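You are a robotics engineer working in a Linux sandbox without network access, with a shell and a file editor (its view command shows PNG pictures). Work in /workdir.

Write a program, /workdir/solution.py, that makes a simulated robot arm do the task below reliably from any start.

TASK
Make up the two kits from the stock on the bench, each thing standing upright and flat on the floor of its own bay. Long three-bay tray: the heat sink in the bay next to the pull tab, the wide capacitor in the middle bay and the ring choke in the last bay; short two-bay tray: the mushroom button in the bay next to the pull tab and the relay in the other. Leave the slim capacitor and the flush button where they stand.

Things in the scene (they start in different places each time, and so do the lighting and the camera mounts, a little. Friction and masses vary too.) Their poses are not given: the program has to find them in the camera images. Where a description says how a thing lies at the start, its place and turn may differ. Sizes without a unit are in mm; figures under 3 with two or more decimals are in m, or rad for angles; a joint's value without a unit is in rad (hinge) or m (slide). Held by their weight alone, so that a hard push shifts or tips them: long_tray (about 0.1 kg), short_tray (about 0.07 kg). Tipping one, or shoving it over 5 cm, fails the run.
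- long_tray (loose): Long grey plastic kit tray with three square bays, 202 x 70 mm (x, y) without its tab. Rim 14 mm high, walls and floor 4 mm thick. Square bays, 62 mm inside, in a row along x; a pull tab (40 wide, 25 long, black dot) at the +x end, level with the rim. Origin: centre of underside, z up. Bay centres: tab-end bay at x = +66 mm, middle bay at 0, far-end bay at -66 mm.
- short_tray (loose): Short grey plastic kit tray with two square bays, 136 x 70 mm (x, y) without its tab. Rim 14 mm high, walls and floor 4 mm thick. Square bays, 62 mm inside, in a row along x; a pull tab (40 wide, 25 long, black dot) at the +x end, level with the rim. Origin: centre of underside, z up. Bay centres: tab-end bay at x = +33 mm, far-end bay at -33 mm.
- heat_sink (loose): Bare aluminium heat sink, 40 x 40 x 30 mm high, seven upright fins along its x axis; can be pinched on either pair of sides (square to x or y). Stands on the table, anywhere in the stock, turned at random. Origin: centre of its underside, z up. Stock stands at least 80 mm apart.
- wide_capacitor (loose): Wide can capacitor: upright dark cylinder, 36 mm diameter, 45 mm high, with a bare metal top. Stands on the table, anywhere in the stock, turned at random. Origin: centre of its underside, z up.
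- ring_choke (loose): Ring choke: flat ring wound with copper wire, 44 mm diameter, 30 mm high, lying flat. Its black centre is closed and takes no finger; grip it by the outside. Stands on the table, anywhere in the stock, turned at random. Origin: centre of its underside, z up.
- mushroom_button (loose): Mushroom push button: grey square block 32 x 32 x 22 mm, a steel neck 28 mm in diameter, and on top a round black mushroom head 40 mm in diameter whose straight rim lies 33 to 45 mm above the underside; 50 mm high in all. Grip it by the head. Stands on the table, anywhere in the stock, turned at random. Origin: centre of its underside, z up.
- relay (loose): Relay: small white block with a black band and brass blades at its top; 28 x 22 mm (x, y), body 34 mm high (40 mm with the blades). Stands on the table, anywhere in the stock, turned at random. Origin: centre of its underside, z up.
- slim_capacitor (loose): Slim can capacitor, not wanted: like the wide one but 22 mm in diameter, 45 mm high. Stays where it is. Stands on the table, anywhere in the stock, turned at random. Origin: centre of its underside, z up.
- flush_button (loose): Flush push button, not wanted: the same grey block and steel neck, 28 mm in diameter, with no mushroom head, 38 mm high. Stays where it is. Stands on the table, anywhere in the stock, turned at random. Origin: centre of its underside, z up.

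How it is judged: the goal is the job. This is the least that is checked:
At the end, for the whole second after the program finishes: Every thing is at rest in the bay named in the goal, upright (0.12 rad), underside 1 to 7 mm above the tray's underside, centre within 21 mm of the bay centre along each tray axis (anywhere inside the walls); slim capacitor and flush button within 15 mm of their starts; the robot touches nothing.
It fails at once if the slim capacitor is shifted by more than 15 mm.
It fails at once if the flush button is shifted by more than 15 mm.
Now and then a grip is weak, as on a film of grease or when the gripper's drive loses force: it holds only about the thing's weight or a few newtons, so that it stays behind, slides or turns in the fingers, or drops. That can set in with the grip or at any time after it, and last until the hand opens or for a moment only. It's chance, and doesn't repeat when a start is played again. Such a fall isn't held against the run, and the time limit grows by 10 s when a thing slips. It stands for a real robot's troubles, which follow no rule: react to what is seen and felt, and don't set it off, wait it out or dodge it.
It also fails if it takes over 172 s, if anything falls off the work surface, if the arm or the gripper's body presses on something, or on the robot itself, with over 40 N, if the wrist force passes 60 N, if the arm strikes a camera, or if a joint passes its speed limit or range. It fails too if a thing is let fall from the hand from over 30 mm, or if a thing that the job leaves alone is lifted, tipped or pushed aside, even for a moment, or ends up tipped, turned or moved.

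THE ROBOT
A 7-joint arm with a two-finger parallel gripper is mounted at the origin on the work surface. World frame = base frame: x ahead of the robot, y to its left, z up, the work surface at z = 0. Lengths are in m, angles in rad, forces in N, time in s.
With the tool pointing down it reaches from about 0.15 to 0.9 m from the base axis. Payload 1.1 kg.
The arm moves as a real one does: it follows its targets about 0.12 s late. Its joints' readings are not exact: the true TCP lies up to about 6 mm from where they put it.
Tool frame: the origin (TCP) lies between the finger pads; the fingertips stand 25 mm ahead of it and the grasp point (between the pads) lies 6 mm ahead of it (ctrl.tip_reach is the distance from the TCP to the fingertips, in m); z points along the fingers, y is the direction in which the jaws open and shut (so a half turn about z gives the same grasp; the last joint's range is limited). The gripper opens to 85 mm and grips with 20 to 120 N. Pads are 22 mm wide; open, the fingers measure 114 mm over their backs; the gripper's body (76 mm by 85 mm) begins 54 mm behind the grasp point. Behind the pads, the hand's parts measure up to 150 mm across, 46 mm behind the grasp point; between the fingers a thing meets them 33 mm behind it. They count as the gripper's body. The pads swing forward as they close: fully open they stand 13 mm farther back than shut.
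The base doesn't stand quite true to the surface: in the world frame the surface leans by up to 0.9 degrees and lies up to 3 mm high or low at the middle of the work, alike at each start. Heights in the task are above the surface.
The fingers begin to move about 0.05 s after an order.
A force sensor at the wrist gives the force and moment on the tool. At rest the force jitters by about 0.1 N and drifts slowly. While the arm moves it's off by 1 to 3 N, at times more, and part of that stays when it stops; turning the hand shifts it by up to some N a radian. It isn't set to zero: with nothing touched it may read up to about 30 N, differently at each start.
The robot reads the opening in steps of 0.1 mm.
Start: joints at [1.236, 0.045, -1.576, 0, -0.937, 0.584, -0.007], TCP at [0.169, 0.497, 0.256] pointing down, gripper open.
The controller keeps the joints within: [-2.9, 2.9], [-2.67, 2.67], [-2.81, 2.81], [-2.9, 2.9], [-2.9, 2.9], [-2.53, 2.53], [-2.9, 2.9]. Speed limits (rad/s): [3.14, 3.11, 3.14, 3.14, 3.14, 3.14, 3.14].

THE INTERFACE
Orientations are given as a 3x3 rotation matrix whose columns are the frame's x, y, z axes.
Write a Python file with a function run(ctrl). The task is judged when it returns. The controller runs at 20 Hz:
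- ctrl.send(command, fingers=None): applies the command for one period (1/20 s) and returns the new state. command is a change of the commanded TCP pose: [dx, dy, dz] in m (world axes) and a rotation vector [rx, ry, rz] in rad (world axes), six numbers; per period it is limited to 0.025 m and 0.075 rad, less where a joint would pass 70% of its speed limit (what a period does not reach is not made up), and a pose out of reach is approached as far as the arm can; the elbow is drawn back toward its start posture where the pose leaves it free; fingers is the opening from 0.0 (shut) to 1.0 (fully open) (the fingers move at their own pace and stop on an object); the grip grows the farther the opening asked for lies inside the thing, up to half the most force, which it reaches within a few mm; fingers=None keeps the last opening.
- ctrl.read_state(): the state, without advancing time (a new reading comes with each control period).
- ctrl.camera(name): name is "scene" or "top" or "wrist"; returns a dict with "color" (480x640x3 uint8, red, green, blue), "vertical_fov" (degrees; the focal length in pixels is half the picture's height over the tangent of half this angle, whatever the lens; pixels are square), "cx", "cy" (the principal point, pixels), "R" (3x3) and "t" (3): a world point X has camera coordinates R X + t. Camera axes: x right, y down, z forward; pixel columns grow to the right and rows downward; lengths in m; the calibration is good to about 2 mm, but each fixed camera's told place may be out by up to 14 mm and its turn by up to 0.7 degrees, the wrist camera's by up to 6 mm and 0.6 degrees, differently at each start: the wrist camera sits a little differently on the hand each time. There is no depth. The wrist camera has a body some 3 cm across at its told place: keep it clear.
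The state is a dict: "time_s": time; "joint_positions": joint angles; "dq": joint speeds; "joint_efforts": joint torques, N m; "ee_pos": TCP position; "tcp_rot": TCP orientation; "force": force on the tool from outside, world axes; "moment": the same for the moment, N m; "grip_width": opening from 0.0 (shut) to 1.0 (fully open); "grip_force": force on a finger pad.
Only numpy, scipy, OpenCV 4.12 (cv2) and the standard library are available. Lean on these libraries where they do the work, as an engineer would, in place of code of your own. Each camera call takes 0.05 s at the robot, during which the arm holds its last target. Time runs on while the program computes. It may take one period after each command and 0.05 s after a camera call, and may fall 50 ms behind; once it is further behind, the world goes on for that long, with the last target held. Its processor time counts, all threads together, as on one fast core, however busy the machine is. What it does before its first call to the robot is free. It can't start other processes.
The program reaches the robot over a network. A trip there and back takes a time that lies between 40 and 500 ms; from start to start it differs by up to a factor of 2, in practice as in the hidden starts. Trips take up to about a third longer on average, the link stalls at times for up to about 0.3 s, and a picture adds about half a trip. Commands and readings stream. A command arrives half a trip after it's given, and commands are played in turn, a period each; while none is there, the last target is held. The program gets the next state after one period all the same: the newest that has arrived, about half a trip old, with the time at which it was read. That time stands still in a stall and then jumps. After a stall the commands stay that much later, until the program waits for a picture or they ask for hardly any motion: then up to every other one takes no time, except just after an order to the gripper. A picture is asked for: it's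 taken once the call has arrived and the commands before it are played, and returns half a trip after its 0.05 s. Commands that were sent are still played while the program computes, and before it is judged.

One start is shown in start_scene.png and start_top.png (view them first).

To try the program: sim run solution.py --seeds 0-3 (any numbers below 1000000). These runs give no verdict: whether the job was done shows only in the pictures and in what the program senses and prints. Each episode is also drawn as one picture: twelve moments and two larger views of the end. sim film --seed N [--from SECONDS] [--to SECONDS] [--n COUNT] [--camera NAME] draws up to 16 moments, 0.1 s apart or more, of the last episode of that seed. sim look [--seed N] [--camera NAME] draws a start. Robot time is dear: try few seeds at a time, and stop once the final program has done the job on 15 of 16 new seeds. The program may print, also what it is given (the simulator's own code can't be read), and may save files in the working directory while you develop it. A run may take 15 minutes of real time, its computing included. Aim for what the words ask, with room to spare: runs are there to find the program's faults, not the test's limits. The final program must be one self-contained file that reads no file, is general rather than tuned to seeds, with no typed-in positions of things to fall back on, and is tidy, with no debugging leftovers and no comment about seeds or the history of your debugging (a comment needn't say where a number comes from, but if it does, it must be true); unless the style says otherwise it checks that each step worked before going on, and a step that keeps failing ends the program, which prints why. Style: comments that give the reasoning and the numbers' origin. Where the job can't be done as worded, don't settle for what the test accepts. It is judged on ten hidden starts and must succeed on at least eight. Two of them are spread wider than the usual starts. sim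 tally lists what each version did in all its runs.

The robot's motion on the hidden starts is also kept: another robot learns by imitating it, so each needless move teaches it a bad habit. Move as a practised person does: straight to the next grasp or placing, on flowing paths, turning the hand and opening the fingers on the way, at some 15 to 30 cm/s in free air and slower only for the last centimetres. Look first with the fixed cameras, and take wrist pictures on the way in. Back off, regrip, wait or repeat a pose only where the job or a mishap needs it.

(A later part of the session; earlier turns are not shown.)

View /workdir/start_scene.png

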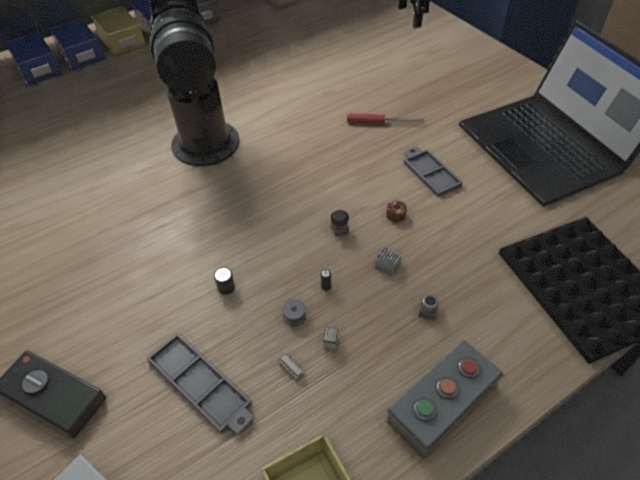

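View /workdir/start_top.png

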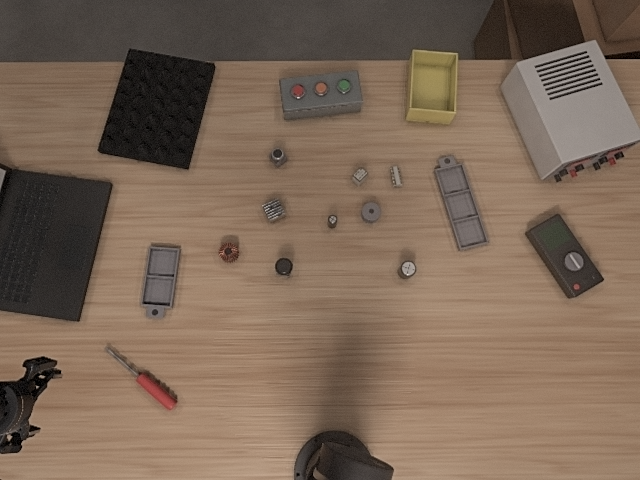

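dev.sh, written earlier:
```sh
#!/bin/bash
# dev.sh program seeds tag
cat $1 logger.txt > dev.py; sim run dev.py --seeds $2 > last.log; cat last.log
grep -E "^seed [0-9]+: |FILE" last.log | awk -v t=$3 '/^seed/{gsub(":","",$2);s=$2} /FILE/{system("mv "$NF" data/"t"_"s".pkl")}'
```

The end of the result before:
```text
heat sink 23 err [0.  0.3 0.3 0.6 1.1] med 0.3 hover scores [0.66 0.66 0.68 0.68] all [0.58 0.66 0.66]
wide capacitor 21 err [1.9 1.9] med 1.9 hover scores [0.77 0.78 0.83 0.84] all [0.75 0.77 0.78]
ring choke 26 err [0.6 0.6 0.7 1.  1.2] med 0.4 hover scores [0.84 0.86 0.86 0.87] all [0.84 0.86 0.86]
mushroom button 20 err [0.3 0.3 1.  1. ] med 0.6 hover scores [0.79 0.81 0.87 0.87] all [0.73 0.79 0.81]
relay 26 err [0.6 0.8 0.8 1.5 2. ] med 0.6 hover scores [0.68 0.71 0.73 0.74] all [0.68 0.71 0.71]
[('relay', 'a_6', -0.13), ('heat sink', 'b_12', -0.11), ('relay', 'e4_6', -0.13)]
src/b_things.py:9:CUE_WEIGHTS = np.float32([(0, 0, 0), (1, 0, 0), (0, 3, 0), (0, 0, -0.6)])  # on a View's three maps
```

```bash
cd /workdir && python3 - <<'E'
from sub import sub
sub('src/b_things.py',('''ANY, GREY, COPPER, DARK = range(4)
CUE_WEIGHTS = np.float32([(0, 0, 0), (1, 0, 0), (0, 3, 0), (0, 0, -0.6)])  # on a View's three maps
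''','''ANY, GREY, COPPER, DARK, BRIGHT = range(5)
CUE_WEIGHTS = np.float32([(0, 0, 0), (1, 0, 0), (0, 3, 0), (0, 0, -0.6), (0, 0, 0.6)])  # on a View's three maps
'''),('''    """The heat sink: across the fins, its top has an edge only where one of the seven ends."""
    rows = block(0.040, 0.040, 0.030)
    ends = (rows[:, 2] != 0) & (rows[:, 5] == 0)
    rows[ends, 1] = np.round(rows[ends, 1] / 0.0063) * 0.0063
    return rows
''','''    """The heat sink, whose top has an edge only along its seven fins and where they end.

    On a grey tray little shows but the fins: 2.2 mm thick, and brighter than the gaps.
    """
    rows, pitch = block(0.040, 0.040, 0.030), 0.0063
    ends = (rows[:, 2] != 0) & (rows[:, 5] == 0)
    rows[ends, 1] = np.round(rows[ends, 1] / pitch) * pitch
    gaps = [(x, (fin + 0.5) * pitch - side * (pitch - 0.0022) / 2, 0, side, BRIGHT, 0)
            for fin in range(-3, 3) for side in (-1, 1) for x in (-0.018, -0.013, 0.013, 0.018)]
    return np.vstack([rows, gaps])
'''))
sub('src/c_view.py',('''    cued = {ANY: 0, GREY: view.plan(view.wooden, *where), COPPER: 1, DARK: 1}  # Grey does not show on grey.
''','''    cued = {ANY: 0, GREY: view.plan(view.wooden, *where)}  # Grey does not show on grey.
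'''),('''        return edge_strength(change[..., 2], change @ CUE_WEIGHTS[cue], cued[cue]) * clear + 0.25 * (1 - clear)
''','''        strength = edge_strength(change[..., 2], change @ CUE_WEIGHTS[cue], cued.get(cue, 1))
        return strength * clear + 0.25 * (1 - clear)
'''))
E
python3 build.py; python3 t25.py; python3 t21.py | grep sink | cut -c1-120; python3 t19.py "heat sink"| tail -7; python3 -c "
import cv2,numpy as np
a=cv2.imread('m.png');b=cv2.imread('m2.png')[:600];b=np.pad(b,((0,0),(0,a.shape[1]-b.shape[1]),(0,0)));cv2.imwrite('m.png',np.vstack([a,b]))"
```

View /workdir/m.png

```text
   20.3 find heat sink [-1.3  0.9] [0.89, 0.46, 0.21] 2.9 0.004
   20.3 find heat sink [-8.5  2.6] [0.87, 0.39, 0.15] 2.9 0.004
   20.3 find heat sink [-7.8  2.6] [0.79, 0.3, 0.07] 2.93 0.004
e3_3 30.93 0.05 0.92    54.4 find heat sink [ 0.1 -2.9] [0.6, 0.72, 0.19] 1.83 0.0
e4_6 270.04 0.01 0.01    106.3 find heat sink [-10.    2.1] [0.17, 0.72, 0.44] 2.24 0.0
e4_6 280.08 0.01 0.04    106.3 find heat sink [-0.  -0.5] [0.18, 0.72, 0.46] 2.24 0.0
e4_6 310.47 0.53 0.48    106.3 find heat sink [ 1.1 -3.3] [0.92, 0.42, 0.37] 0.65 0.0
2 bench0.86 0.95 0.82    43.3 find heat sink [4.8 0.5] [0.99, 0.43, 0.41] 2.18 0.0
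2 tray0.28 0.29 0.34    43.3 find heat sink [0.6 0.3] [0.91, 0.53, 0.36] 1.43 0.004
3 bench0.72 0.01 0.78    36.3 find heat sink [3.7 2.3] [0.9, 0.64, 0.31] 2.89 0.0
3 tray1.08 1.02 0.99    36.3 find heat sink [0.6 0.1] [0.94, 0.49, 0.28] 0.19 0.004
5 bench0.51 0.46 0.50    40.9 find heat sink [7.7 3.9] [0.95, 0.42, 0.4] 2.0 0.0
6 bench0.64 0.66 0.59    40.2 find heat sink [ 6.2 -4.2] [1.0, 0.44, 0.42] 1.6 0.0
7 bench0.76 0.79 0.74    36.5 find heat sink [2.5 1.6] [0.96, 0.44, 0.39] 1.54 0.0
7 tray0.93 0.82 0.90    36.5 find heat sink [0.4 0.1] [0.96, 0.5, 0.3] 1.75 0.004
heat sink 23 err [0.  0.3 0.3 0.7 1.1] med 0.3 hover scores [0.68 0.71 0.75 0.76] all [0.68 0.71 0.71]
wide capacitor 21 err [1.9 1.9] med 1.9 hover scores [0.77 0.78 0.83 0.84] all [0.75 0.77 0.78]
ring choke 26 err [0.6 0.6 0.7 1.  1.2] med 0.4 hover scores [0.84 0.86 0.86 0.87] all [0.84 0.86 0.86]
mushroom button 20 err [0.3 0.3 1.  1. ] med 0.6 hover scores [0.79 0.81 0.87 0.87] all [0.73 0.79 0.81]
relay 26 err [0.6 0.8 0.8 1.5 2. ] med 0.6 hover scores [0.68 0.71 0.73 0.74] all [0.68 0.71 0.71]
[('relay', 'a_6', -0.13), ('relay', 'e4_6', -0.13)]
```

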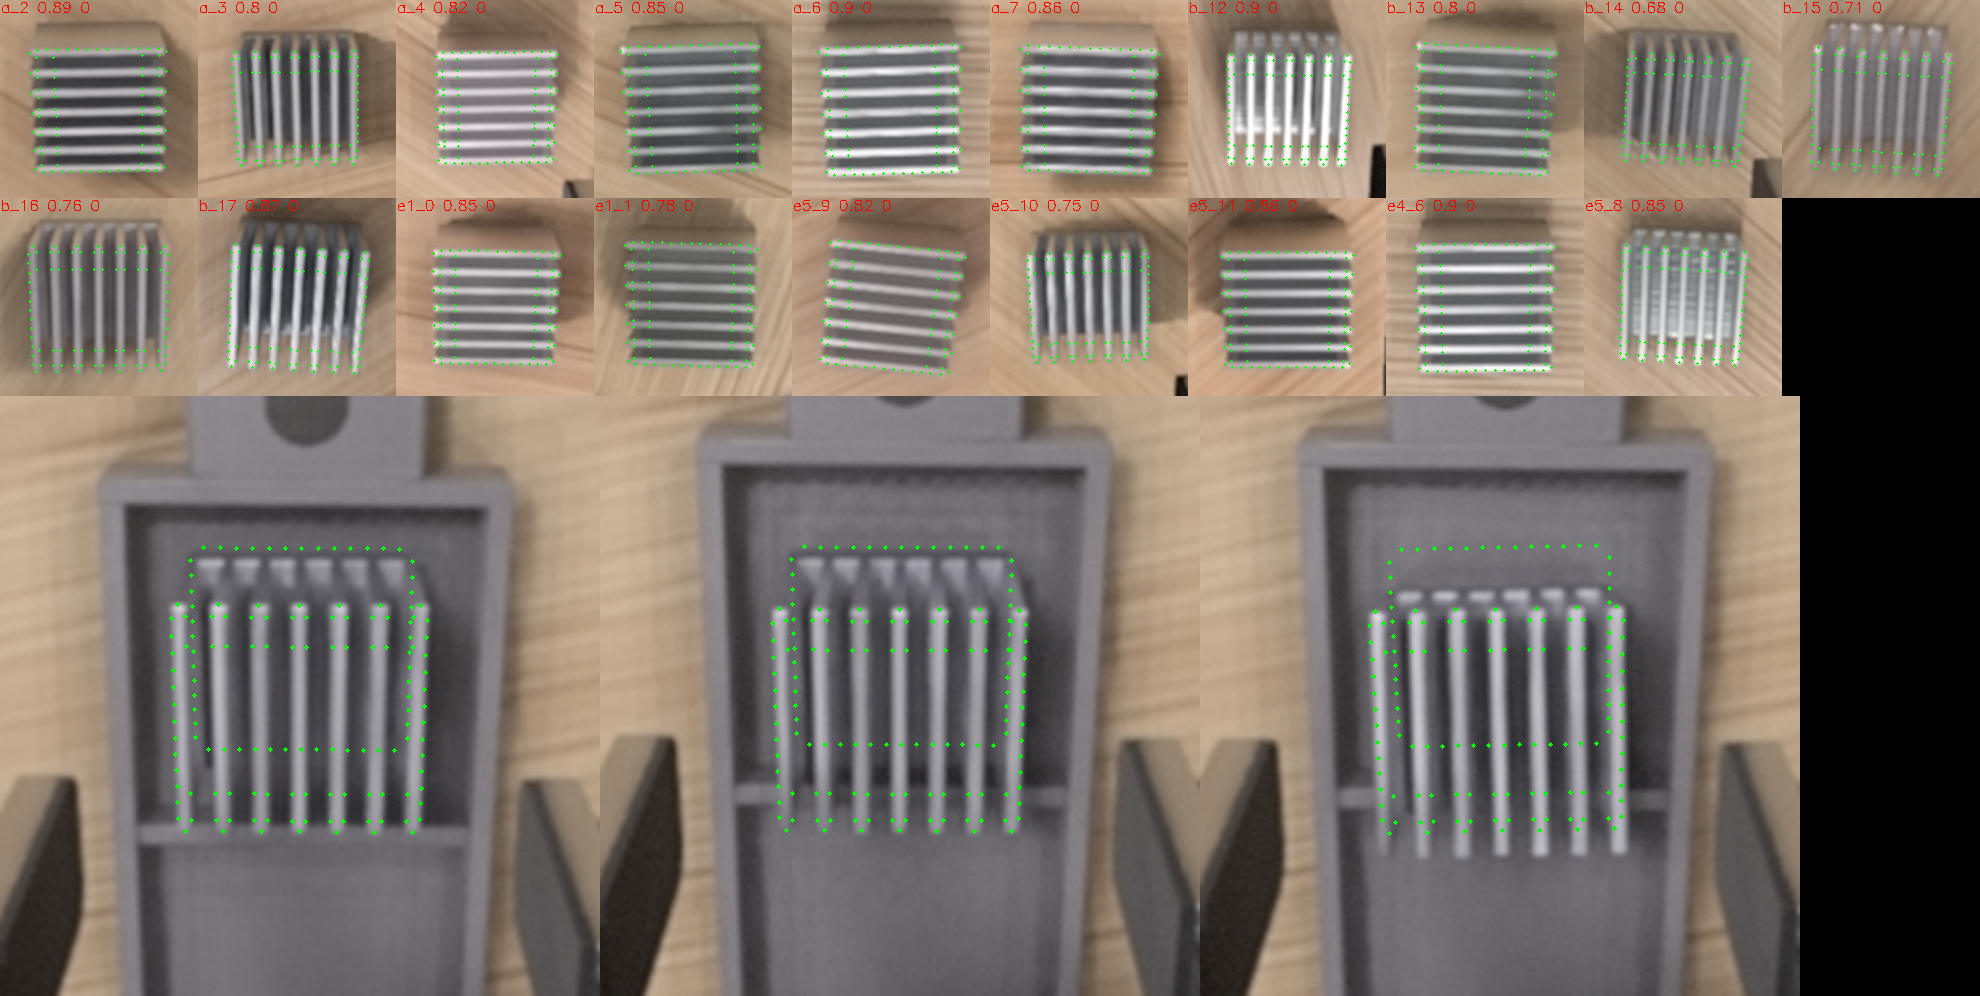

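```bash
cd /workdir && python3 - <<'E'
from sub import sub
sub('src/f_task.py',('''        moved = shift != 0 or fit < 0.25 or min(*arm.forces[start:], arm.state["grip_force"]) < FIRM
        if moved:
            print(f"{thing.name}: it may have moved in the fingers")
''','''        moved = shift != 0 or fit < 0.25
        weakened = min(*arm.forces[start:], arm.state["grip_force"]) < FIRM
        if moved or weakened:
            print(f"{thing.name}:", "it has moved in the fingers" if moved else "the grip went weak on the way")
'''),("        if moved or thing.disturbed:\n","        if moved or weakened or thing.disturbed:\n"))
E
python3 build.py; cat dbg.py force.txt > exp6.py; ./dev.sh exp6.py 213 e8 | grep -v -E " grip [0-9]| tray |shift"; ./dev.sh exp6.py 211 e8 | grep -v -E " grip [0-9]| tray |shift"
```

```text
seed 213: ran (42.94 s, 0.3 s of it while the program computed)
  peaks (forces smoothed over 0.04 s; joint_speed as a share of its limit): {'wrist_N': 22.35, 'joint_speed': 0.2}
  printed:
       3.8 find heat sink [  7.2 -11.8] [0.79] 0.27 0.0
    heat sink: the grip went weak on the way
       10.4 find heat sink [ 1.4 -0. ] [0.89, 0.46, 0.19] 2.89 0.004
       12.3 find ring choke [ 8.1 -3.1] [0.92] -0.0 0.0
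       18.5 find ring choke [-1.1  1.1] [0.92, 0.6, 0.47] 0.0 0.004
       19.8 find wide capacitor [0.6 1. ] [0.86] 0.0 0.0
       24.7 find wide capacitor [-3.1  4.2] [0.71, 0.62, 0.24] -0.0 0.004
       26.3 find relay [-0.8 -2.1] [0.74, 0.77] 3.08 0.0
    relay: it has moved in the fingers
       34.7 find relay [-6.   2.5] [0.23, 0.67, 0.46, 0.27] 1.66 0.004
       36.2 find mushroom button [ 1.3 -2.1] [0.89] 0.0 0.0
       41.5 find mushroom button [1.2 0.2] [0.76, 0.49] 0.0 0.004
    Both kits are made up.
    FILE data/run_1799225171525580.pkl
seed 213 drawn, picture: /workdir/pics/film_64_213.png
1 run
seed 211: stopped at 27.69 s: the force at the wrist passed 60 N (27.69 s, 0.18 s of it while the program computed)
  peaks (forces smoothed over 0.04 s; joint_speed as a share of its limit): {'wrist_N': 61.99, 'joint_speed': 0.36}
  printed:
       3.4 find relay [9.  3.7] [0.77, 0.56] 1.54 0.0
       9.3 find relay [-0.7  0. ] [0.75, 0.69, 0.3, 0.19] 1.58 0.004
       11.4 find mushroom button [-0.7  1.8] [0.92] 0.0 0.0
       17.3 find mushroom button [-0.1  0.1] [0.73, 0.51] 0.0 0.004
       19.6 find wide capacitor [-0.5  0.2] [0.9] 0.0 0.0
       25.7 find wide capacitor [16.1  3.3] [0.58, 0.64, 0.11] 1.47 0.004
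    FILE data/run_1799225199980335.pkl
seed 211 drawn, picture: /workdir/pics/film_65_211.png
1 run
```

```bash
cd /workdir && cat > t26.py <<'E'
from t18 import *
import sys
ims=[]
for n,L in dict(e8_211=[(25.7,'wide capacitor'),(9.3,'relay'),(17.3,'mushroom button')],e8_213=[(24.7,'wide capacitor'),(34.7,'relay'),(41.5,'mushroom button')]).items():
  j,V=load(n)
  for v,(t,nm) in zip(at(n,[l[0] for l in L]),L):
    tray,bay=j.goal(j.things[nm]);tray.xy=tray.xy+v.tcp[:2]-bay
    th=test(j,v,nm,v.tcp[:2],.026);q=th.kind
    p=v.project(np.c_[placed(q.outline,th.yaw)[0],q.outline[:,5]]+th.face);c=p.mean(0)
    im=cv2.resize(cv2.getRectSubPix(v.rgb[...,::-1].copy(),(200,200),tuple(c)),None,fx=3,fy=3,interpolation=cv2.INTER_CUBIC)
    for a in (p-c)*3+300: cv2.circle(im,tuple(a.astype(int)),2,(0,255,0),-1)
    ims.append(im)
grid(ims,3,'m2.png')
E
python3 t26.py; python3 trace.py e8_211 26.6 28; grep -B3 -A6 "has moved" <(cat last.log) | head
```

View /workdir/m2.png

```text
   25.7 find wide capacitor [0.1 1. ] [0.66, 0.64, 0.19] 0.0 0.004
   25.7 find relay [-1.8 -1. ] [0.75, 0.69, 0.3, 0.23] 1.58 0.004
   25.7 find mushroom button [-1.2 -0.9] [0.73, 0.51] -0.0 0.004
   41.5 find wide capacitor [-3.   4.7] [0.69, 0.62, 0.22] -0.0 0.004
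   41.5 find relay [-7.1  1.4] [0.23, 0.67, 0.46, 0.27] 1.66 0.004
   41.5 find mushroom button [ 0.1 -1. ] [0.76, 0.49] -0.0 0.004
26.61 [ 591.5 -360.6   86.3] [ 585.2 -362.6   87.3] [-3.  -5.9 -4.7] w 52.0 F 0.0 52.0
26.66 [ 592.2 -360.4   86.3] [ 585.8 -362.5   87.2] [-2.9 -6.2 -5.2] w 52.0 F 0.0 52.0
26.71 [ 592.8 -360.3   86.3] [ 586.3 -362.3   87.2] [-3.2 -6.2 -4.8] w 52.0 F 0.0 52.0
26.76 [ 593.4 -360.2   86.3] [ 586.9 -362.1   87.2] [-3.2 -6.2 -4.3] w 52.0 F 0.0 52.0
26.81 [ 594.  -360.1   86.3] [ 587.4 -362.    87.2] [-3.4 -6.1 -4.6] w 52.0 F 0.0 52.0
26.86 [ 594.6 -359.9   86.3] [ 588.  -361.8   87.2] [-3.2 -7.  -4.3] w 52.0 F 0.0 52.0
26.91 [ 595.2 -359.8   86.3] [ 588.5 -361.6   87.2] [-2.7 -5.9 -4.4] w 52.0 F 0.0 52.0
26.96 [ 595.8 -359.7   86.3] [ 589.  -361.5   87.2] [-2.7 -6.3 -5. ] w 52.0 F 0.0 52.0
27.01 [ 596.4 -359.6   86. ] [ 589.6 -361.3   87.2] [-3.1 -6.3 -5.1] w 52.0 F 0.0 52.0
27.06 [ 596.9 -359.4   84.6] [ 590.1 -361.1   87.1] [-3.2 -5.7 -4.9] w 52.0 F 0.0 52.0
27.11 [ 597.4 -359.3   82.1] [ 590.7 -361.    87.1] [-3.7 -6.3 -4.9] w 52.0 F 0.0 52.0
27.16 [ 597.8 -359.3   78.6] [ 591.2 -360.8   87.1] [-3.3 -5.8 -4.4] w 52.0 F 0.0 52.0
27.21 [ 598.1 -359.2   74. ] [ 591.7 -360.7   87.1] [-3.6 -5.3 -4.2] w 52.0 F 0.0 52.0
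27.26 [ 598.4 -359.1   67.7] [ 592.3 -360.5   87. ] [-3.1 -5.6 -4.1] w 52.0 F 0.0 
27.31 [ 598.6 -359.1   60.1] [ 592.8 -360.3   86.7] [-3.1 -5.7 -4.4] w 52.0 F 0.0 
27.36 [ 598.7 -359.1   53.7] [ 593.2 -360.1   85.8] [-3.4 -5.7 -4.4] w 52.0 F 0.0 
27.41 [ 598.8 -359.1   48.7] [ 593.5 -359.9   84. ] [-3.2 -6.  -4.5] w 52.0 F 0.0 
27.46 [ 598.8 -359.1   45.2] [ 593.9 -359.8   81.6] [-3.5 -5.4 -4.7] w 52.0 F 0.0 
27.51 [ 598.8 -359.1   42.2] [ 595.1 -360.3   78.4] [-2.6 -5.1 -4.7] w 52.0 F 0.0 
27.56 [ 598.8 -359.1   39.3] [ 596.7 -361.    74. ] [-2.6 -5.5 -4.3] w 52.0 F 0.0
```

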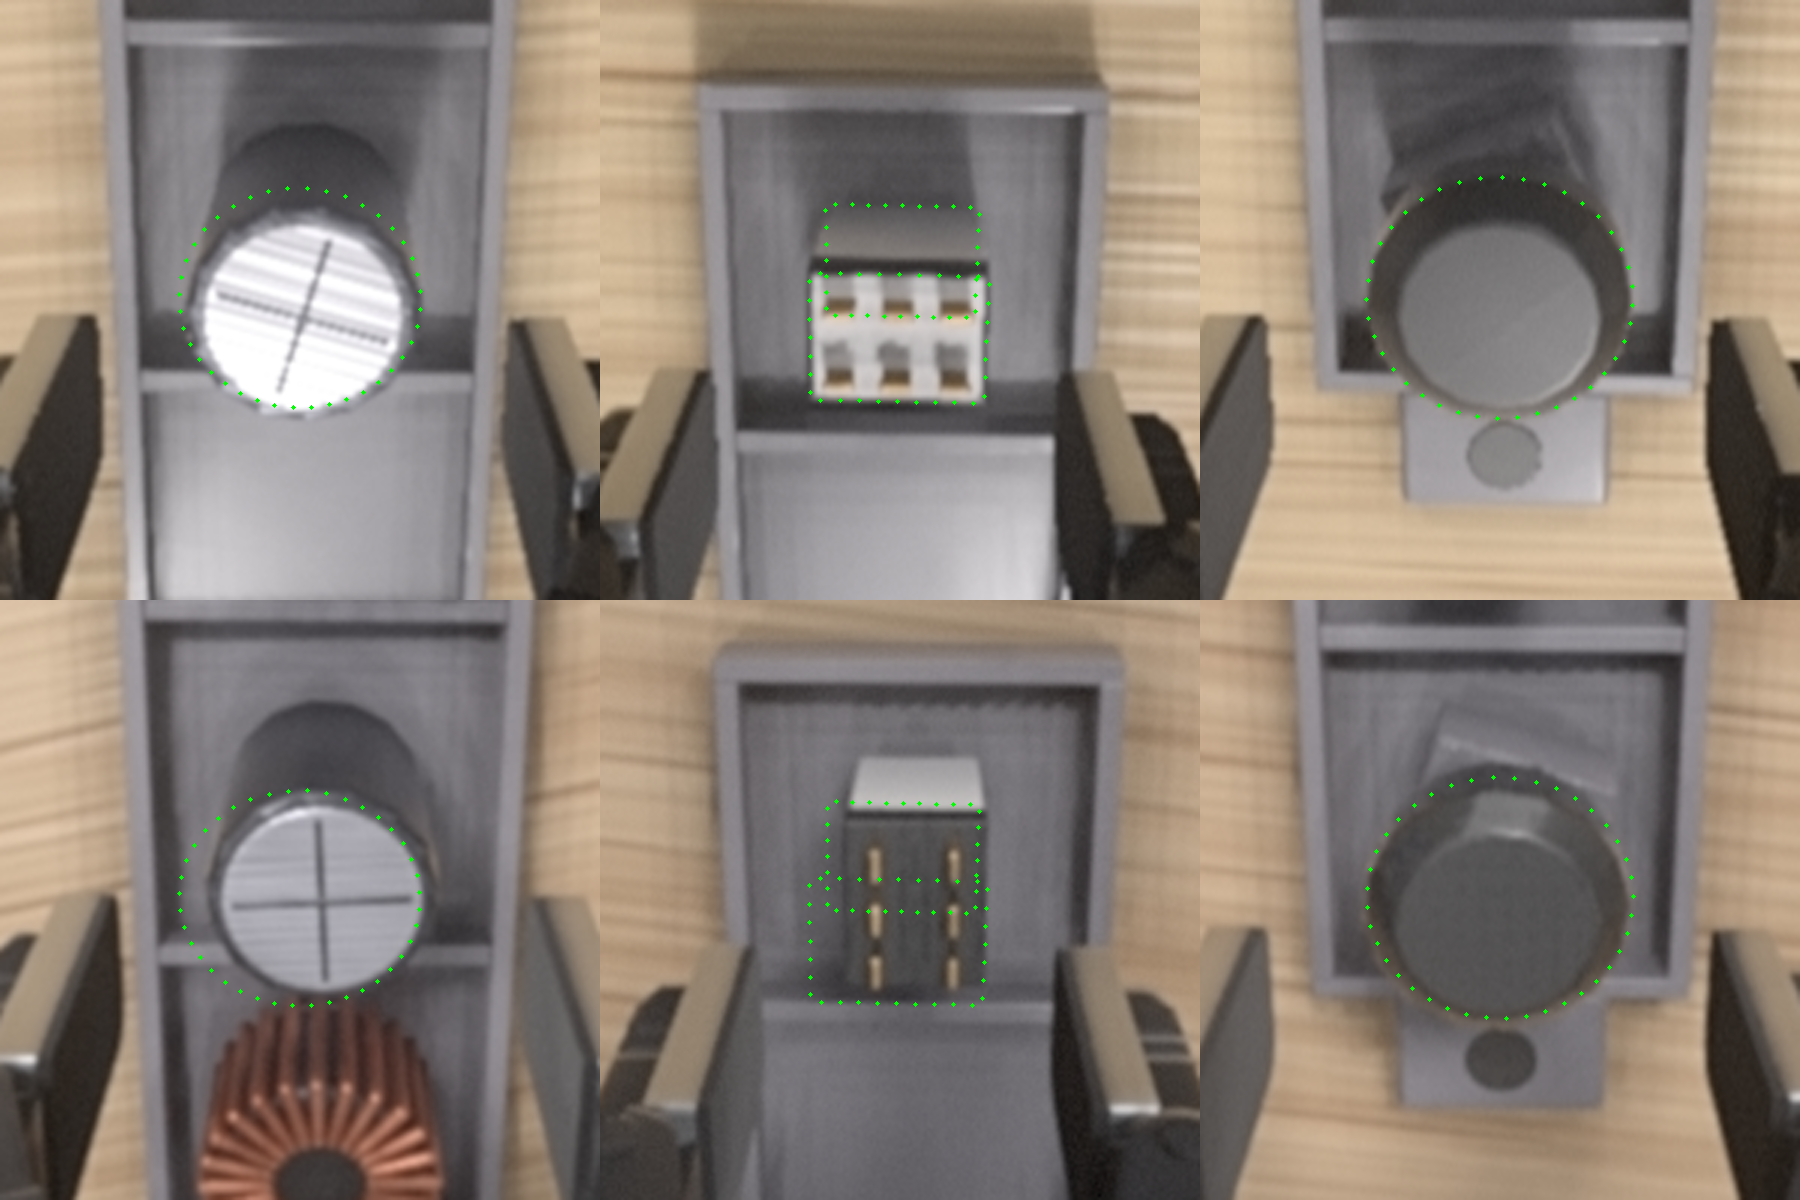

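```bash
cd /workdir && cat > t27.py <<'E'
# all 'released' and re-check pictures: parts standing in their bays
from t11 import *; import glob,io,contextlib,sys
runs=[f[5:-4] for f in sorted(glob.glob('data/[abh]_*.pkl'))]+['e6_15','e8_211','e8_213']
R={};ims=[]
for n in runs:
    if n=='b_14': continue
    j,V=load(n);ev=pickle.load(open(f'data/{n}.pkl','rb'));seen=set()
    for i,v in enumerate(V):
        for nm in KITS:
            tray,bay=j.goal(j.things[nm])
            if np.linalg.norm(v.tcp[:2]-bay)>.028 or i<2: continue
            prev=V[i-1];close=np.linalg.norm(prev.tcp[:2]-v.tcp[:2])<.012
            rel=close and .025<prev.tcp[2]-v.tcp[2]<.05 and nm not in seen and v.tcp[2]<.06
            hov=close and nm in seen and v.tcp[2]-prev.tcp[2]>.02 and n[0]=='e'
            if not(rel or hov): continue
            seen.add(nm);tray.xy=tray.xy+v.tcp[:2]-bay;b=io.StringIO()
            with contextlib.redirect_stdout(b): th=test(j,v,nm,v.tcp[:2],.026)
            sc=eval(b.getvalue().split('] [')[1].split(']')[0]+',');k=len(standing(nm))
            R.setdefault(nm,[]).append((np.linalg.norm(th.xy-v.tcp[:2])*1e3,max(sc[:k]),max(sc[:k])-max(sc[k:]),hov))
            if nm in sys.argv[1:]:
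                q=th.kind;p=v.project(np.c_[placed(q.outline,th.yaw)[0],q.outline[:,5]]+th.face);c=p.mean(0)
                im=cv2.resize(cv2.getRectSubPix(v.rgb[...,::-1].copy(),(140,140),tuple(c)),None,fx=1.7,fy=1.7,interpolation=cv2.INTER_CUBIC)
                for a in ((p-c)*1.7+119)[q.outline[:,5]>=0]: cv2.circle(im,tuple(a.astype(int)),1,(0,255,0),-1)
                cv2.putText(im,f'{n} {R[nm][-1][1]} {R[nm][-1][2]:.2f}',(0,12),0,.5,(0,0,255));ims.append(im)
for nm,r in R.items():
    r=np.array(r);print(nm,len(r),'off',np.sort(r[:,0])[-4:].round(1),'score',np.sort(r[:,1])[:3],'margin',np.sort(r[:,2])[:4],'hover',r[r[:,3]>0,:3].round(2).tolist())
if ims: grid(ims,8)
E
python3 t27.py; python3 - <<'E'
from sub import sub
sub('src/b_things.py',('''def lying_button():''','''def lidded_can():
    """The wide capacitor: its rim, and the bright lid that shows on a tray as well."""
    return np.vstack([circle(0.018), circle(0.0155, BRIGHT)])


def bladed_block(cue):
    """The relay with its two rows of three blades, taken at half their height."""
    blades = [rectangle(0.0048, 0.0022, x, 0.003, COPPER, pitch=0.0024) + [0, y, 0, 0, 0, 0]
              for x in (-0.0088, 0, 0.0088) for y in (-0.0057, 0.0057)]
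    return np.vstack([block(0.028, 0.022, 0.034, cue), *blades])


def lying_button():'''),
('''        rows += [(x + sign * length / 2, u, sign, 0, cue, z)
                 for u in np.linspace(-0.44, 0.44, round(width / pitch)) * width]''','''        rows += [(x + sign * length / 2, u, sign, 0, cue, z)
                 for u in np.linspace(-0.44, 0.44, round(width / pitch)) * width * (width > pitch)]'''),
("0.045, 0.045, grip=0.018, marked=True),","0.045, 0.045, grip=0.018, marked=True, outline=lidded_can()),"),
("np.pi, grip=0.014, marked=True),","np.pi, grip=0.014, marked=True, outline=bladed_block(GREY)),"),
("outline=block(0.028, 0.022, 0.034, DARK))","outline=bladed_block(DARK))"))
E
python3 build.py; echo; python3 t27.py relay "wide capacitor"
```

View /workdir/m.png

```text
mushroom button 18 off [1.3 1.5 1.6 3.4] score [0.62 0.63 0.64] margin [0.05 0.11 0.11 0.14] hover [[1.55, 0.73, 0.22], [1.02, 0.76, 0.27]]
heat sink 16 off [ 6.4  7.1  7.1 18.6] score [0.72 0.82 0.83] margin [0.13 0.34 0.35 0.39] hover [[0.29, 0.89, 0.43]]
relay 17 off [ 6.1  7.3 15.7 17. ] score [0.29 0.67 0.67] margin [0.01 0.17 0.2  0.21] hover [[2.09, 0.75, 0.45], [7.29, 0.67, 0.21]]
wide capacitor 18 off [16.5 17.2 18.1 18.2] score [0.28 0.3  0.37] margin [-0.46 -0.38 -0.26 -0.22] hover [[1.01, 0.66, 0.02], [5.57, 0.69, 0.07]]
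ring choke 16 off [1.5 1.8 2.8 3.4] score [0.91 0.92 0.92] margin [0.19 0.23 0.24 0.25] hover [[2.81, 0.92, 0.33]]

mushroom button 18 off [1.3 1.5 1.6 3.4] score [0.62 0.63 0.64] margin [0.05 0.11 0.11 0.14] hover [[1.55, 0.73, 0.22], [1.02, 0.76, 0.27]]
heat sink 16 off [ 6.4  7.1  7.1 18.6] score [0.72 0.82 0.83] margin [0.13 0.34 0.35 0.39] hover [[0.29, 0.89, 0.43]]
relay 17 off [1.8 2.5 3.5 3.9] score [0.74 0.74 0.75] margin [0.24 0.25 0.26 0.28] hover [[1.85, 0.81, 0.51], [1.49, 0.74, 0.28]]
wide capacitor 18 off [ 4.  17.2 18.1 18.2] score [0.48 0.52 0.54] margin [-0.22 -0.2  -0.07  0.2 ] hover [[3.15, 0.86, 0.22], [4.01, 0.88, 0.26]]
ring choke 16 off [1.5 1.8 2.8 3.4] score [0.91 0.92 0.92] margin [0.19 0.23 0.24 0.25] hover [[2.81, 0.92, 0.33]]
```

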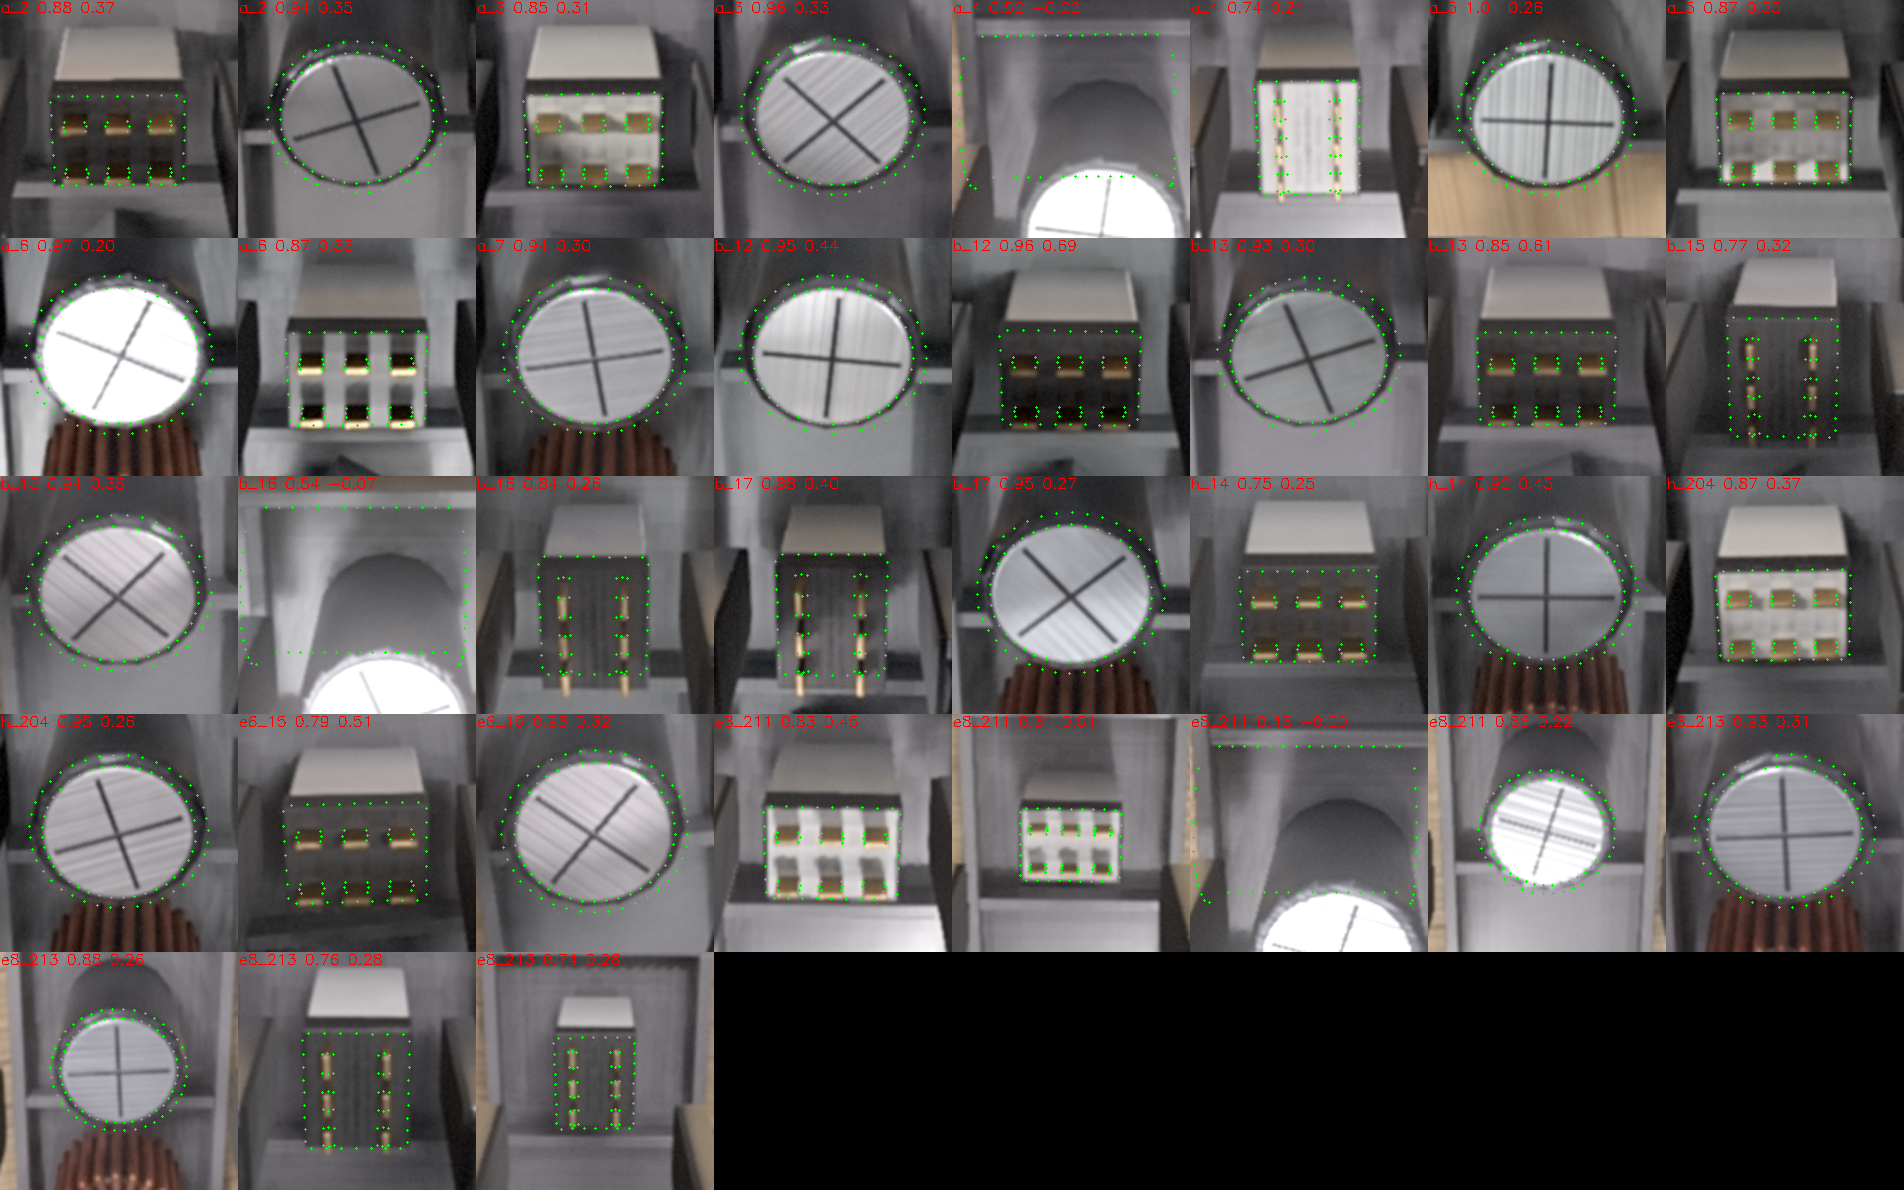

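```bash
cd /workdir && cat > t28.py <<'E'
from t18 import *
ims=[]
for n,i in (('e4_4',7),('e4_4',8),('e4_4',4),('e4_6',8),('e3_3',9)):
    j,V=load(n);v=V[i];th=test(j,v,'wide capacitor',v.tcp[:2],.05);q=th.kind
    p=v.project(np.c_[placed(q.outline,th.yaw)[0],q.outline[:,5]]+th.face);c=p.mean(0)
    im=cv2.resize(cv2.getRectSubPix(v.rgb[...,::-1].copy(),(140,140),tuple(c)),None,fx=2.6,fy=2.6,interpolation=cv2.INTER_CUBIC)
    for a in (p-c)*2.6+182: cv2.circle(im,tuple(a.astype(int)),1,(0,255,0),-1)
    ims.append(im)
grid(ims,5,'m2.png')
E
python3 t28.py
```

View /workdir/m2.png

```text
   97.7 find wide capacitor [-2.2 -0.7] [0.54, 0.41, 0.76] 0.0 0.0
   97.7 find wide capacitor [ 1.3 -0. ] [0.39, -0.03, 0.49] 0.0 0.0
   97.7 find wide capacitor [-0.6  5.7] [0.16, 0.73, 0.45] 1.14 0.0
   106.3 find wide capacitor [ 1.2 -3. ] [1.05, 0.58, 0.56] 0.0 0.0
   54.4 find wide capacitor [-0.4  0.8] [0.2, 0.84, 0.4] 1.77 0.0
```

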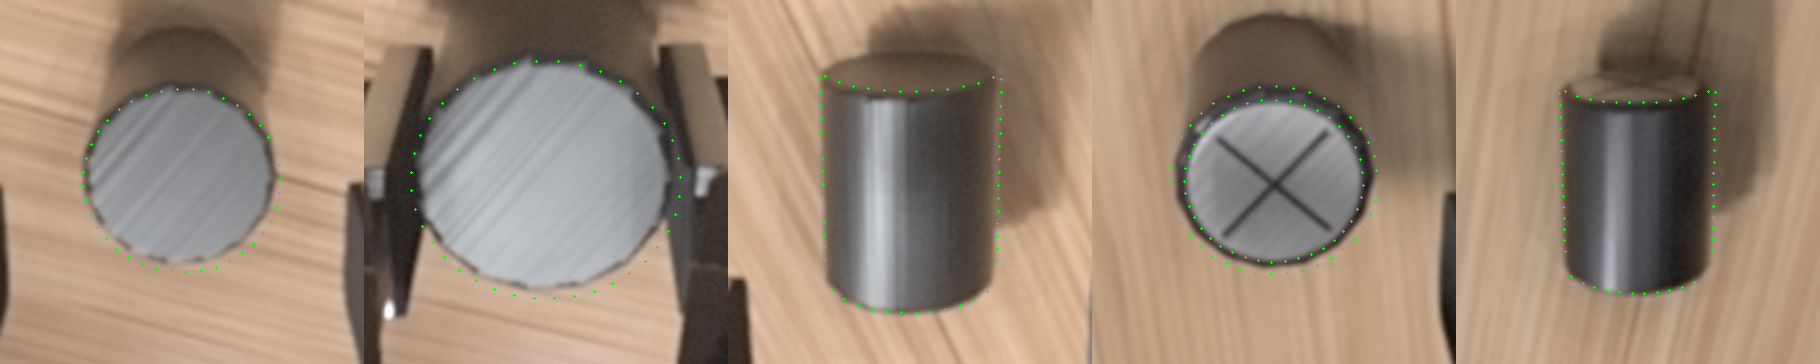

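```bash
cd /workdir && python3 - <<'E'
from sub import sub
sub('src/b_things.py',("circle(0.018), circle(0.0155, BRIGHT)","circle(0.0175), circle(0.015, BRIGHT)"),
('''    """The wide capacitor: its rim, and the bright lid that shows on a tray as well."""''','''    """The wide capacitor's rounded rim, and the bright lid that shows on a tray as well."""'''))
sub('src/f_task.py',('''    if kind is LYING_SINK:''','''    if kind is KINDS["wide capacitor"] and np.median(face) > np.log(250):  # Glare whites out its cross.
        return True
    if kind is LYING_SINK:'''),
('''        force = arm.state["force"][2]
        if not arm.move([above, pose], width + PLAY, (False, True), lambda: arm.state["force"][2] > force + 10):
            raise Mishap("the fingers met something on the way down", thing.xy)
''','''        # A fit made against a tray is less sure, so there the fingers feel their way past the thing's top.
        unsure = max(thing.kind.height, KINDS[thing.name].height) - thing.kind.grip if thing.base else 0
        force = arm.state["force"][2]
        arrived = arm.move([above, pose + [0, 0, unsure, 0, 0]], width + PLAY, (False, True),
                           lambda: arm.state["force"][2] > force + 10)
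        if not arrived or arm.creep(unsure, 6):
            thing.mistaken.append(thing.kind)
            raise Mishap("the fingers met something on the way down", thing.xy)
'''),
('''        """Lower by up to depth until the thing rests.

        The arm presses up to 13 N harder for each mm it goes on, and stopping
        takes about 0.4 s, so the pace is 6 mm/s and the grip is eased.
        """
        arm = self.arm
        free = arm.state["force"][2]  # The readings lag, so this one is from before any touch.
        lowest = arm.pose[2] - depth
        while arm.pose[2] > lowest and arm.state["force"][2] < free + 3 and not self.empty():
            arm.step(arm.pose - [0, 0, 0.006 * PERIOD, 0, 0], self.eased)
''','''        """Lower by up to depth until the thing rests, with the grip eased so that it can give way."""
        self.arm.creep(depth, 3, self.eased, self.empty)
'''))
sub('src/e_arm.py',('''    def hold(self''','''    def creep(self, depth, force, opening=None, stop=lambda: False):
        """Lower by up to depth; returns whether something pushed back with this force.

        The arm presses up to 13 N harder for each mm it goes on, and stopping
        takes about 0.4 s, so the pace is 6 mm/s.
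        """
        free = self.state["force"][2]  # The readings lag, so this one is from before any touch.
        lowest = self.pose[2] - depth
        while self.pose[2] > lowest and not stop():
            if self.state["force"][2] > free + force:
                return True
            self.step(self.pose - [0, 0, 0.006 * PERIOD, 0, 0], opening)
        return False

    def hold(self'''))
E
python3 build.py; python3 t27.py "heat sink" "mushroom button"; python3 t28.py; python3 t20.py; python3 t13.py | head -3; python3 t11.py | grep -E "relay|capac"; python3 t19.py | tail -7; python3 t23.py
```

View /workdir/m.png

```text
mushroom button 18 off [1.3 1.5 1.6 3.4] score [0.62 0.63 0.64] margin [0.05 0.11 0.11 0.14] hover [[1.55, 0.73, 0.22], [1.02, 0.76, 0.27]]
heat sink 16 off [ 6.4  7.1  7.1 18.6] score [0.72 0.82 0.83] margin [0.13 0.34 0.35 0.39] hover [[0.29, 0.89, 0.43]]
relay 17 off [1.8 2.5 3.5 3.9] score [0.74 0.74 0.75] margin [0.24 0.25 0.26 0.28] hover [[1.85, 0.81, 0.51], [1.49, 0.74, 0.28]]
wide capacitor 18 off [3.1 3.1 3.3 3.9] score [0.84 0.87 0.89] margin [0.13 0.16 0.2  0.25] hover [[3.05, 0.89, 0.25], [3.86, 0.92, 0.3]]
ring choke 16 off [1.5 1.8 2.8 3.4] score [0.91 0.92 0.92] margin [0.19 0.23 0.24 0.25] hover [[2.81, 0.92, 0.33]]
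   97.7 find wide capacitor [-2.2 -0.7] [0.53, 0.41, 0.76] 0.0 0.0
   97.7 find wide capacitor [ 1.3 -0. ] [0.42, -0.03, 0.49] 0.0 0.0
   97.7 find wide capacitor [-0.6  5.7] [0.18, 0.73, 0.45] 1.14 0.0
   106.3 find wide capacitor [ 1.2 -2.9] [1.07, 0.58, 0.56] -0.0 0.0
   54.4 find wide capacitor [-0.4  0.8] [0.21, 0.84, 0.4] 1.77 0.0
   54.4 find heat sink [ 0.1 -2.9] [0.6, 0.72, 0.19] 1.83 0.0
   106.3 find relay [-2.3  1.8] [0.19, 0.08, 0.73, 0.52] 1.54 0.0
   106.3 find relay [-26.8  48.3] [0.15, 0.07, 0.75, 0.56] 1.53 0.0
   106.3 find heat sink [-10.    2.1] [0.17, 0.72, 0.44] 2.24 0.0
   97.7 find relay [-19.2  41.9] [0.18, 0.02, 0.57, 0.69] 1.2 0.0
   97.7 find relay [-0.3  2.2] [0.16, 0.08, 0.51, 0.75] 1.19 0.0
   99.9 find relay [-11.9   2.1] [0.24, 0.75, 0.43, 0.36] 1.24 0.0
   99.9 find relay [1.7 2. ] [0.3, 0.77, 0.56, 0.49] 1.25 0.0
   99.9 find relay [0.3 1.5] [0.11, 0.09, 0.72, 0.51] 2.07 0.0
   99.9 find relay [ 3.7 -8.3] [0.34, 0.78, 0.51, 0.44] 0.52 0.0
   85.8 find wide capacitor [4.6 5.3] [0.53, 0.8, 0.7] 0.1 0.0
   162.5 find wide capacitor [ 48.5 -27.8] [0.65, 0.84, 0.23] 1.7 0.0
   162.5 find wide capacitor [-0.5 -5.1] [0.66, 0.81, 0.45] 1.69 0.0
e3_3 9   54.4 find wide capacitor [-0.4  0.8] [0.21, 0.84, 0.4] 1.77 0.0
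e4_4 3   97.7 find wide capacitor [-16.2  44.7] [0.25, 0.75, 0.49] 1.13 0.0
e4_4 4   97.7 find wide capacitor [-0.6  5.7] [0.18, 0.73, 0.45] 1.14 0.0
e4_4 7   97.7 find wide capacitor [-2.2 -0.7] [0.53, 0.41, 0.76] 0.0 0.0
e4_4 14   97.7 find relay [-19.2  41.9] [0.18, 0.02, 0.57, 0.69] 1.2 0.0
e4_6 3   106.3 find wide capacitor [-18.8  43.5] [0.23, 0.47, 0.48] 0.0 0.0
e4_6 4   106.3 find wide capacitor [-5.1  6.2] [0.18, 0.86, 0.39] 1.29 0.0
e4_6 8   106.3 find wide capacitor [ 1.2 -2.9] [1.07, 0.58, 0.56] -0.0 0.0
e4_6 16   106.3 find relay [-2.3  1.8] [0.19, 0.08, 0.73, 0.52] 1.54 0.0
e4_6 19   106.3 find relay [-0.4 -9.5] [0.92, 0.98, 0.29, 0.22] 3.12 0.0
2 bench   43.3 find relay [ 7.1 -6.4] [0.88, 0.93, 0.35, 0.27] 1.85 0.0
2 bench   43.3 find wide capacitor [3.7 2.3] [1.07, 0.45, 0.56] 0.0 0.0
2 tray   43.3 find wide capacitor [-0.5  0. ] [0.96, 0.61, 0.29] -0.0 0.004
3 bench   36.3 find relay [-3.2  3.2] [0.89, 0.47, 0.43, 0.3] 1.85 0.0
3 bench   36.3 find wide capacitor [-0.9  0.9] [1.08, 0.58, 0.54] -0.0 0.0
3 tray   36.3 find wide capacitor [2.2 1. ] [0.95, 0.58, 0.29] 0.0 0.004
5 bench   40.9 find wide capacitor [ 5.3 -5.2] [1.08, 0.6, 0.47] -0.0 0.0
5 bench   40.9 find relay [0.2 2.6] [0.84, 0.3, 0.21, 0.39] 1.64 0.0
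5 tray   40.9 find relay [0.5 0.4] [0.78, 0.15, 0.28, 0.37] 1.74 0.004
5 tray   40.9 find wide capacitor [-0.9 -1. ] [0.95, 0.58, 0.34] 0.0 0.004
6 bench   40.2 find wide capacitor [-0.5  4.2] [1.06, 0.51, 0.51] -0.0 0.0
6 bench   40.2 find relay [11.3 -4. ] [0.93, 0.97, 0.3, 0.25] 1.77 0.0
7 bench   36.5 find relay [-0.7 -5. ] [0.86, 0.38, 0.45, 0.33] 2.09 0.0
7 bench   36.5 find wide capacitor [-9.4 -4.7] [1.07, 0.49, 0.57] 0.0 0.0
heat sink 23 err [0.  0.3 0.3 0.7 1.1] med 0.3 hover scores [0.68 0.71 0.75 0.76] all [0.68 0.71 0.71]
wide capacitor 21 err [0.4 0.4] med 0.4 hover scores [0.91 0.92 0.92 0.93] all [0.91 0.92 0.92]
ring choke 26 err [0.6 0.6 0.7 1.  1.2] med 0.4 hover scores [0.84 0.86 0.86 0.87] all [0.84 0.86 0.86]
mushroom button 20 err [0.3 0.3 1.  1. ] med 0.6 hover scores [0.79 0.81 0.87 0.87] all [0.73 0.79 0.81]
relay 26 err [0.4 0.4 0.4 0.8 0.8] med 0.4 hover scores [0.62 0.66 0.67 0.67] all [0.62 0.66 0.67]
[('relay', 'a_6', -0.13), ('relay', 'b_17', -0.11), ('relay', 'e4_6', -0.13)]
[ 0.342 -0.272] [0.76  0.255]
[[ 0.382 -0.404 -0.349]
 [ 0.384 -0.407 -0.37 ]] [[0.666 0.42  0.328]
 [0.695 0.412 0.28 ]]
```

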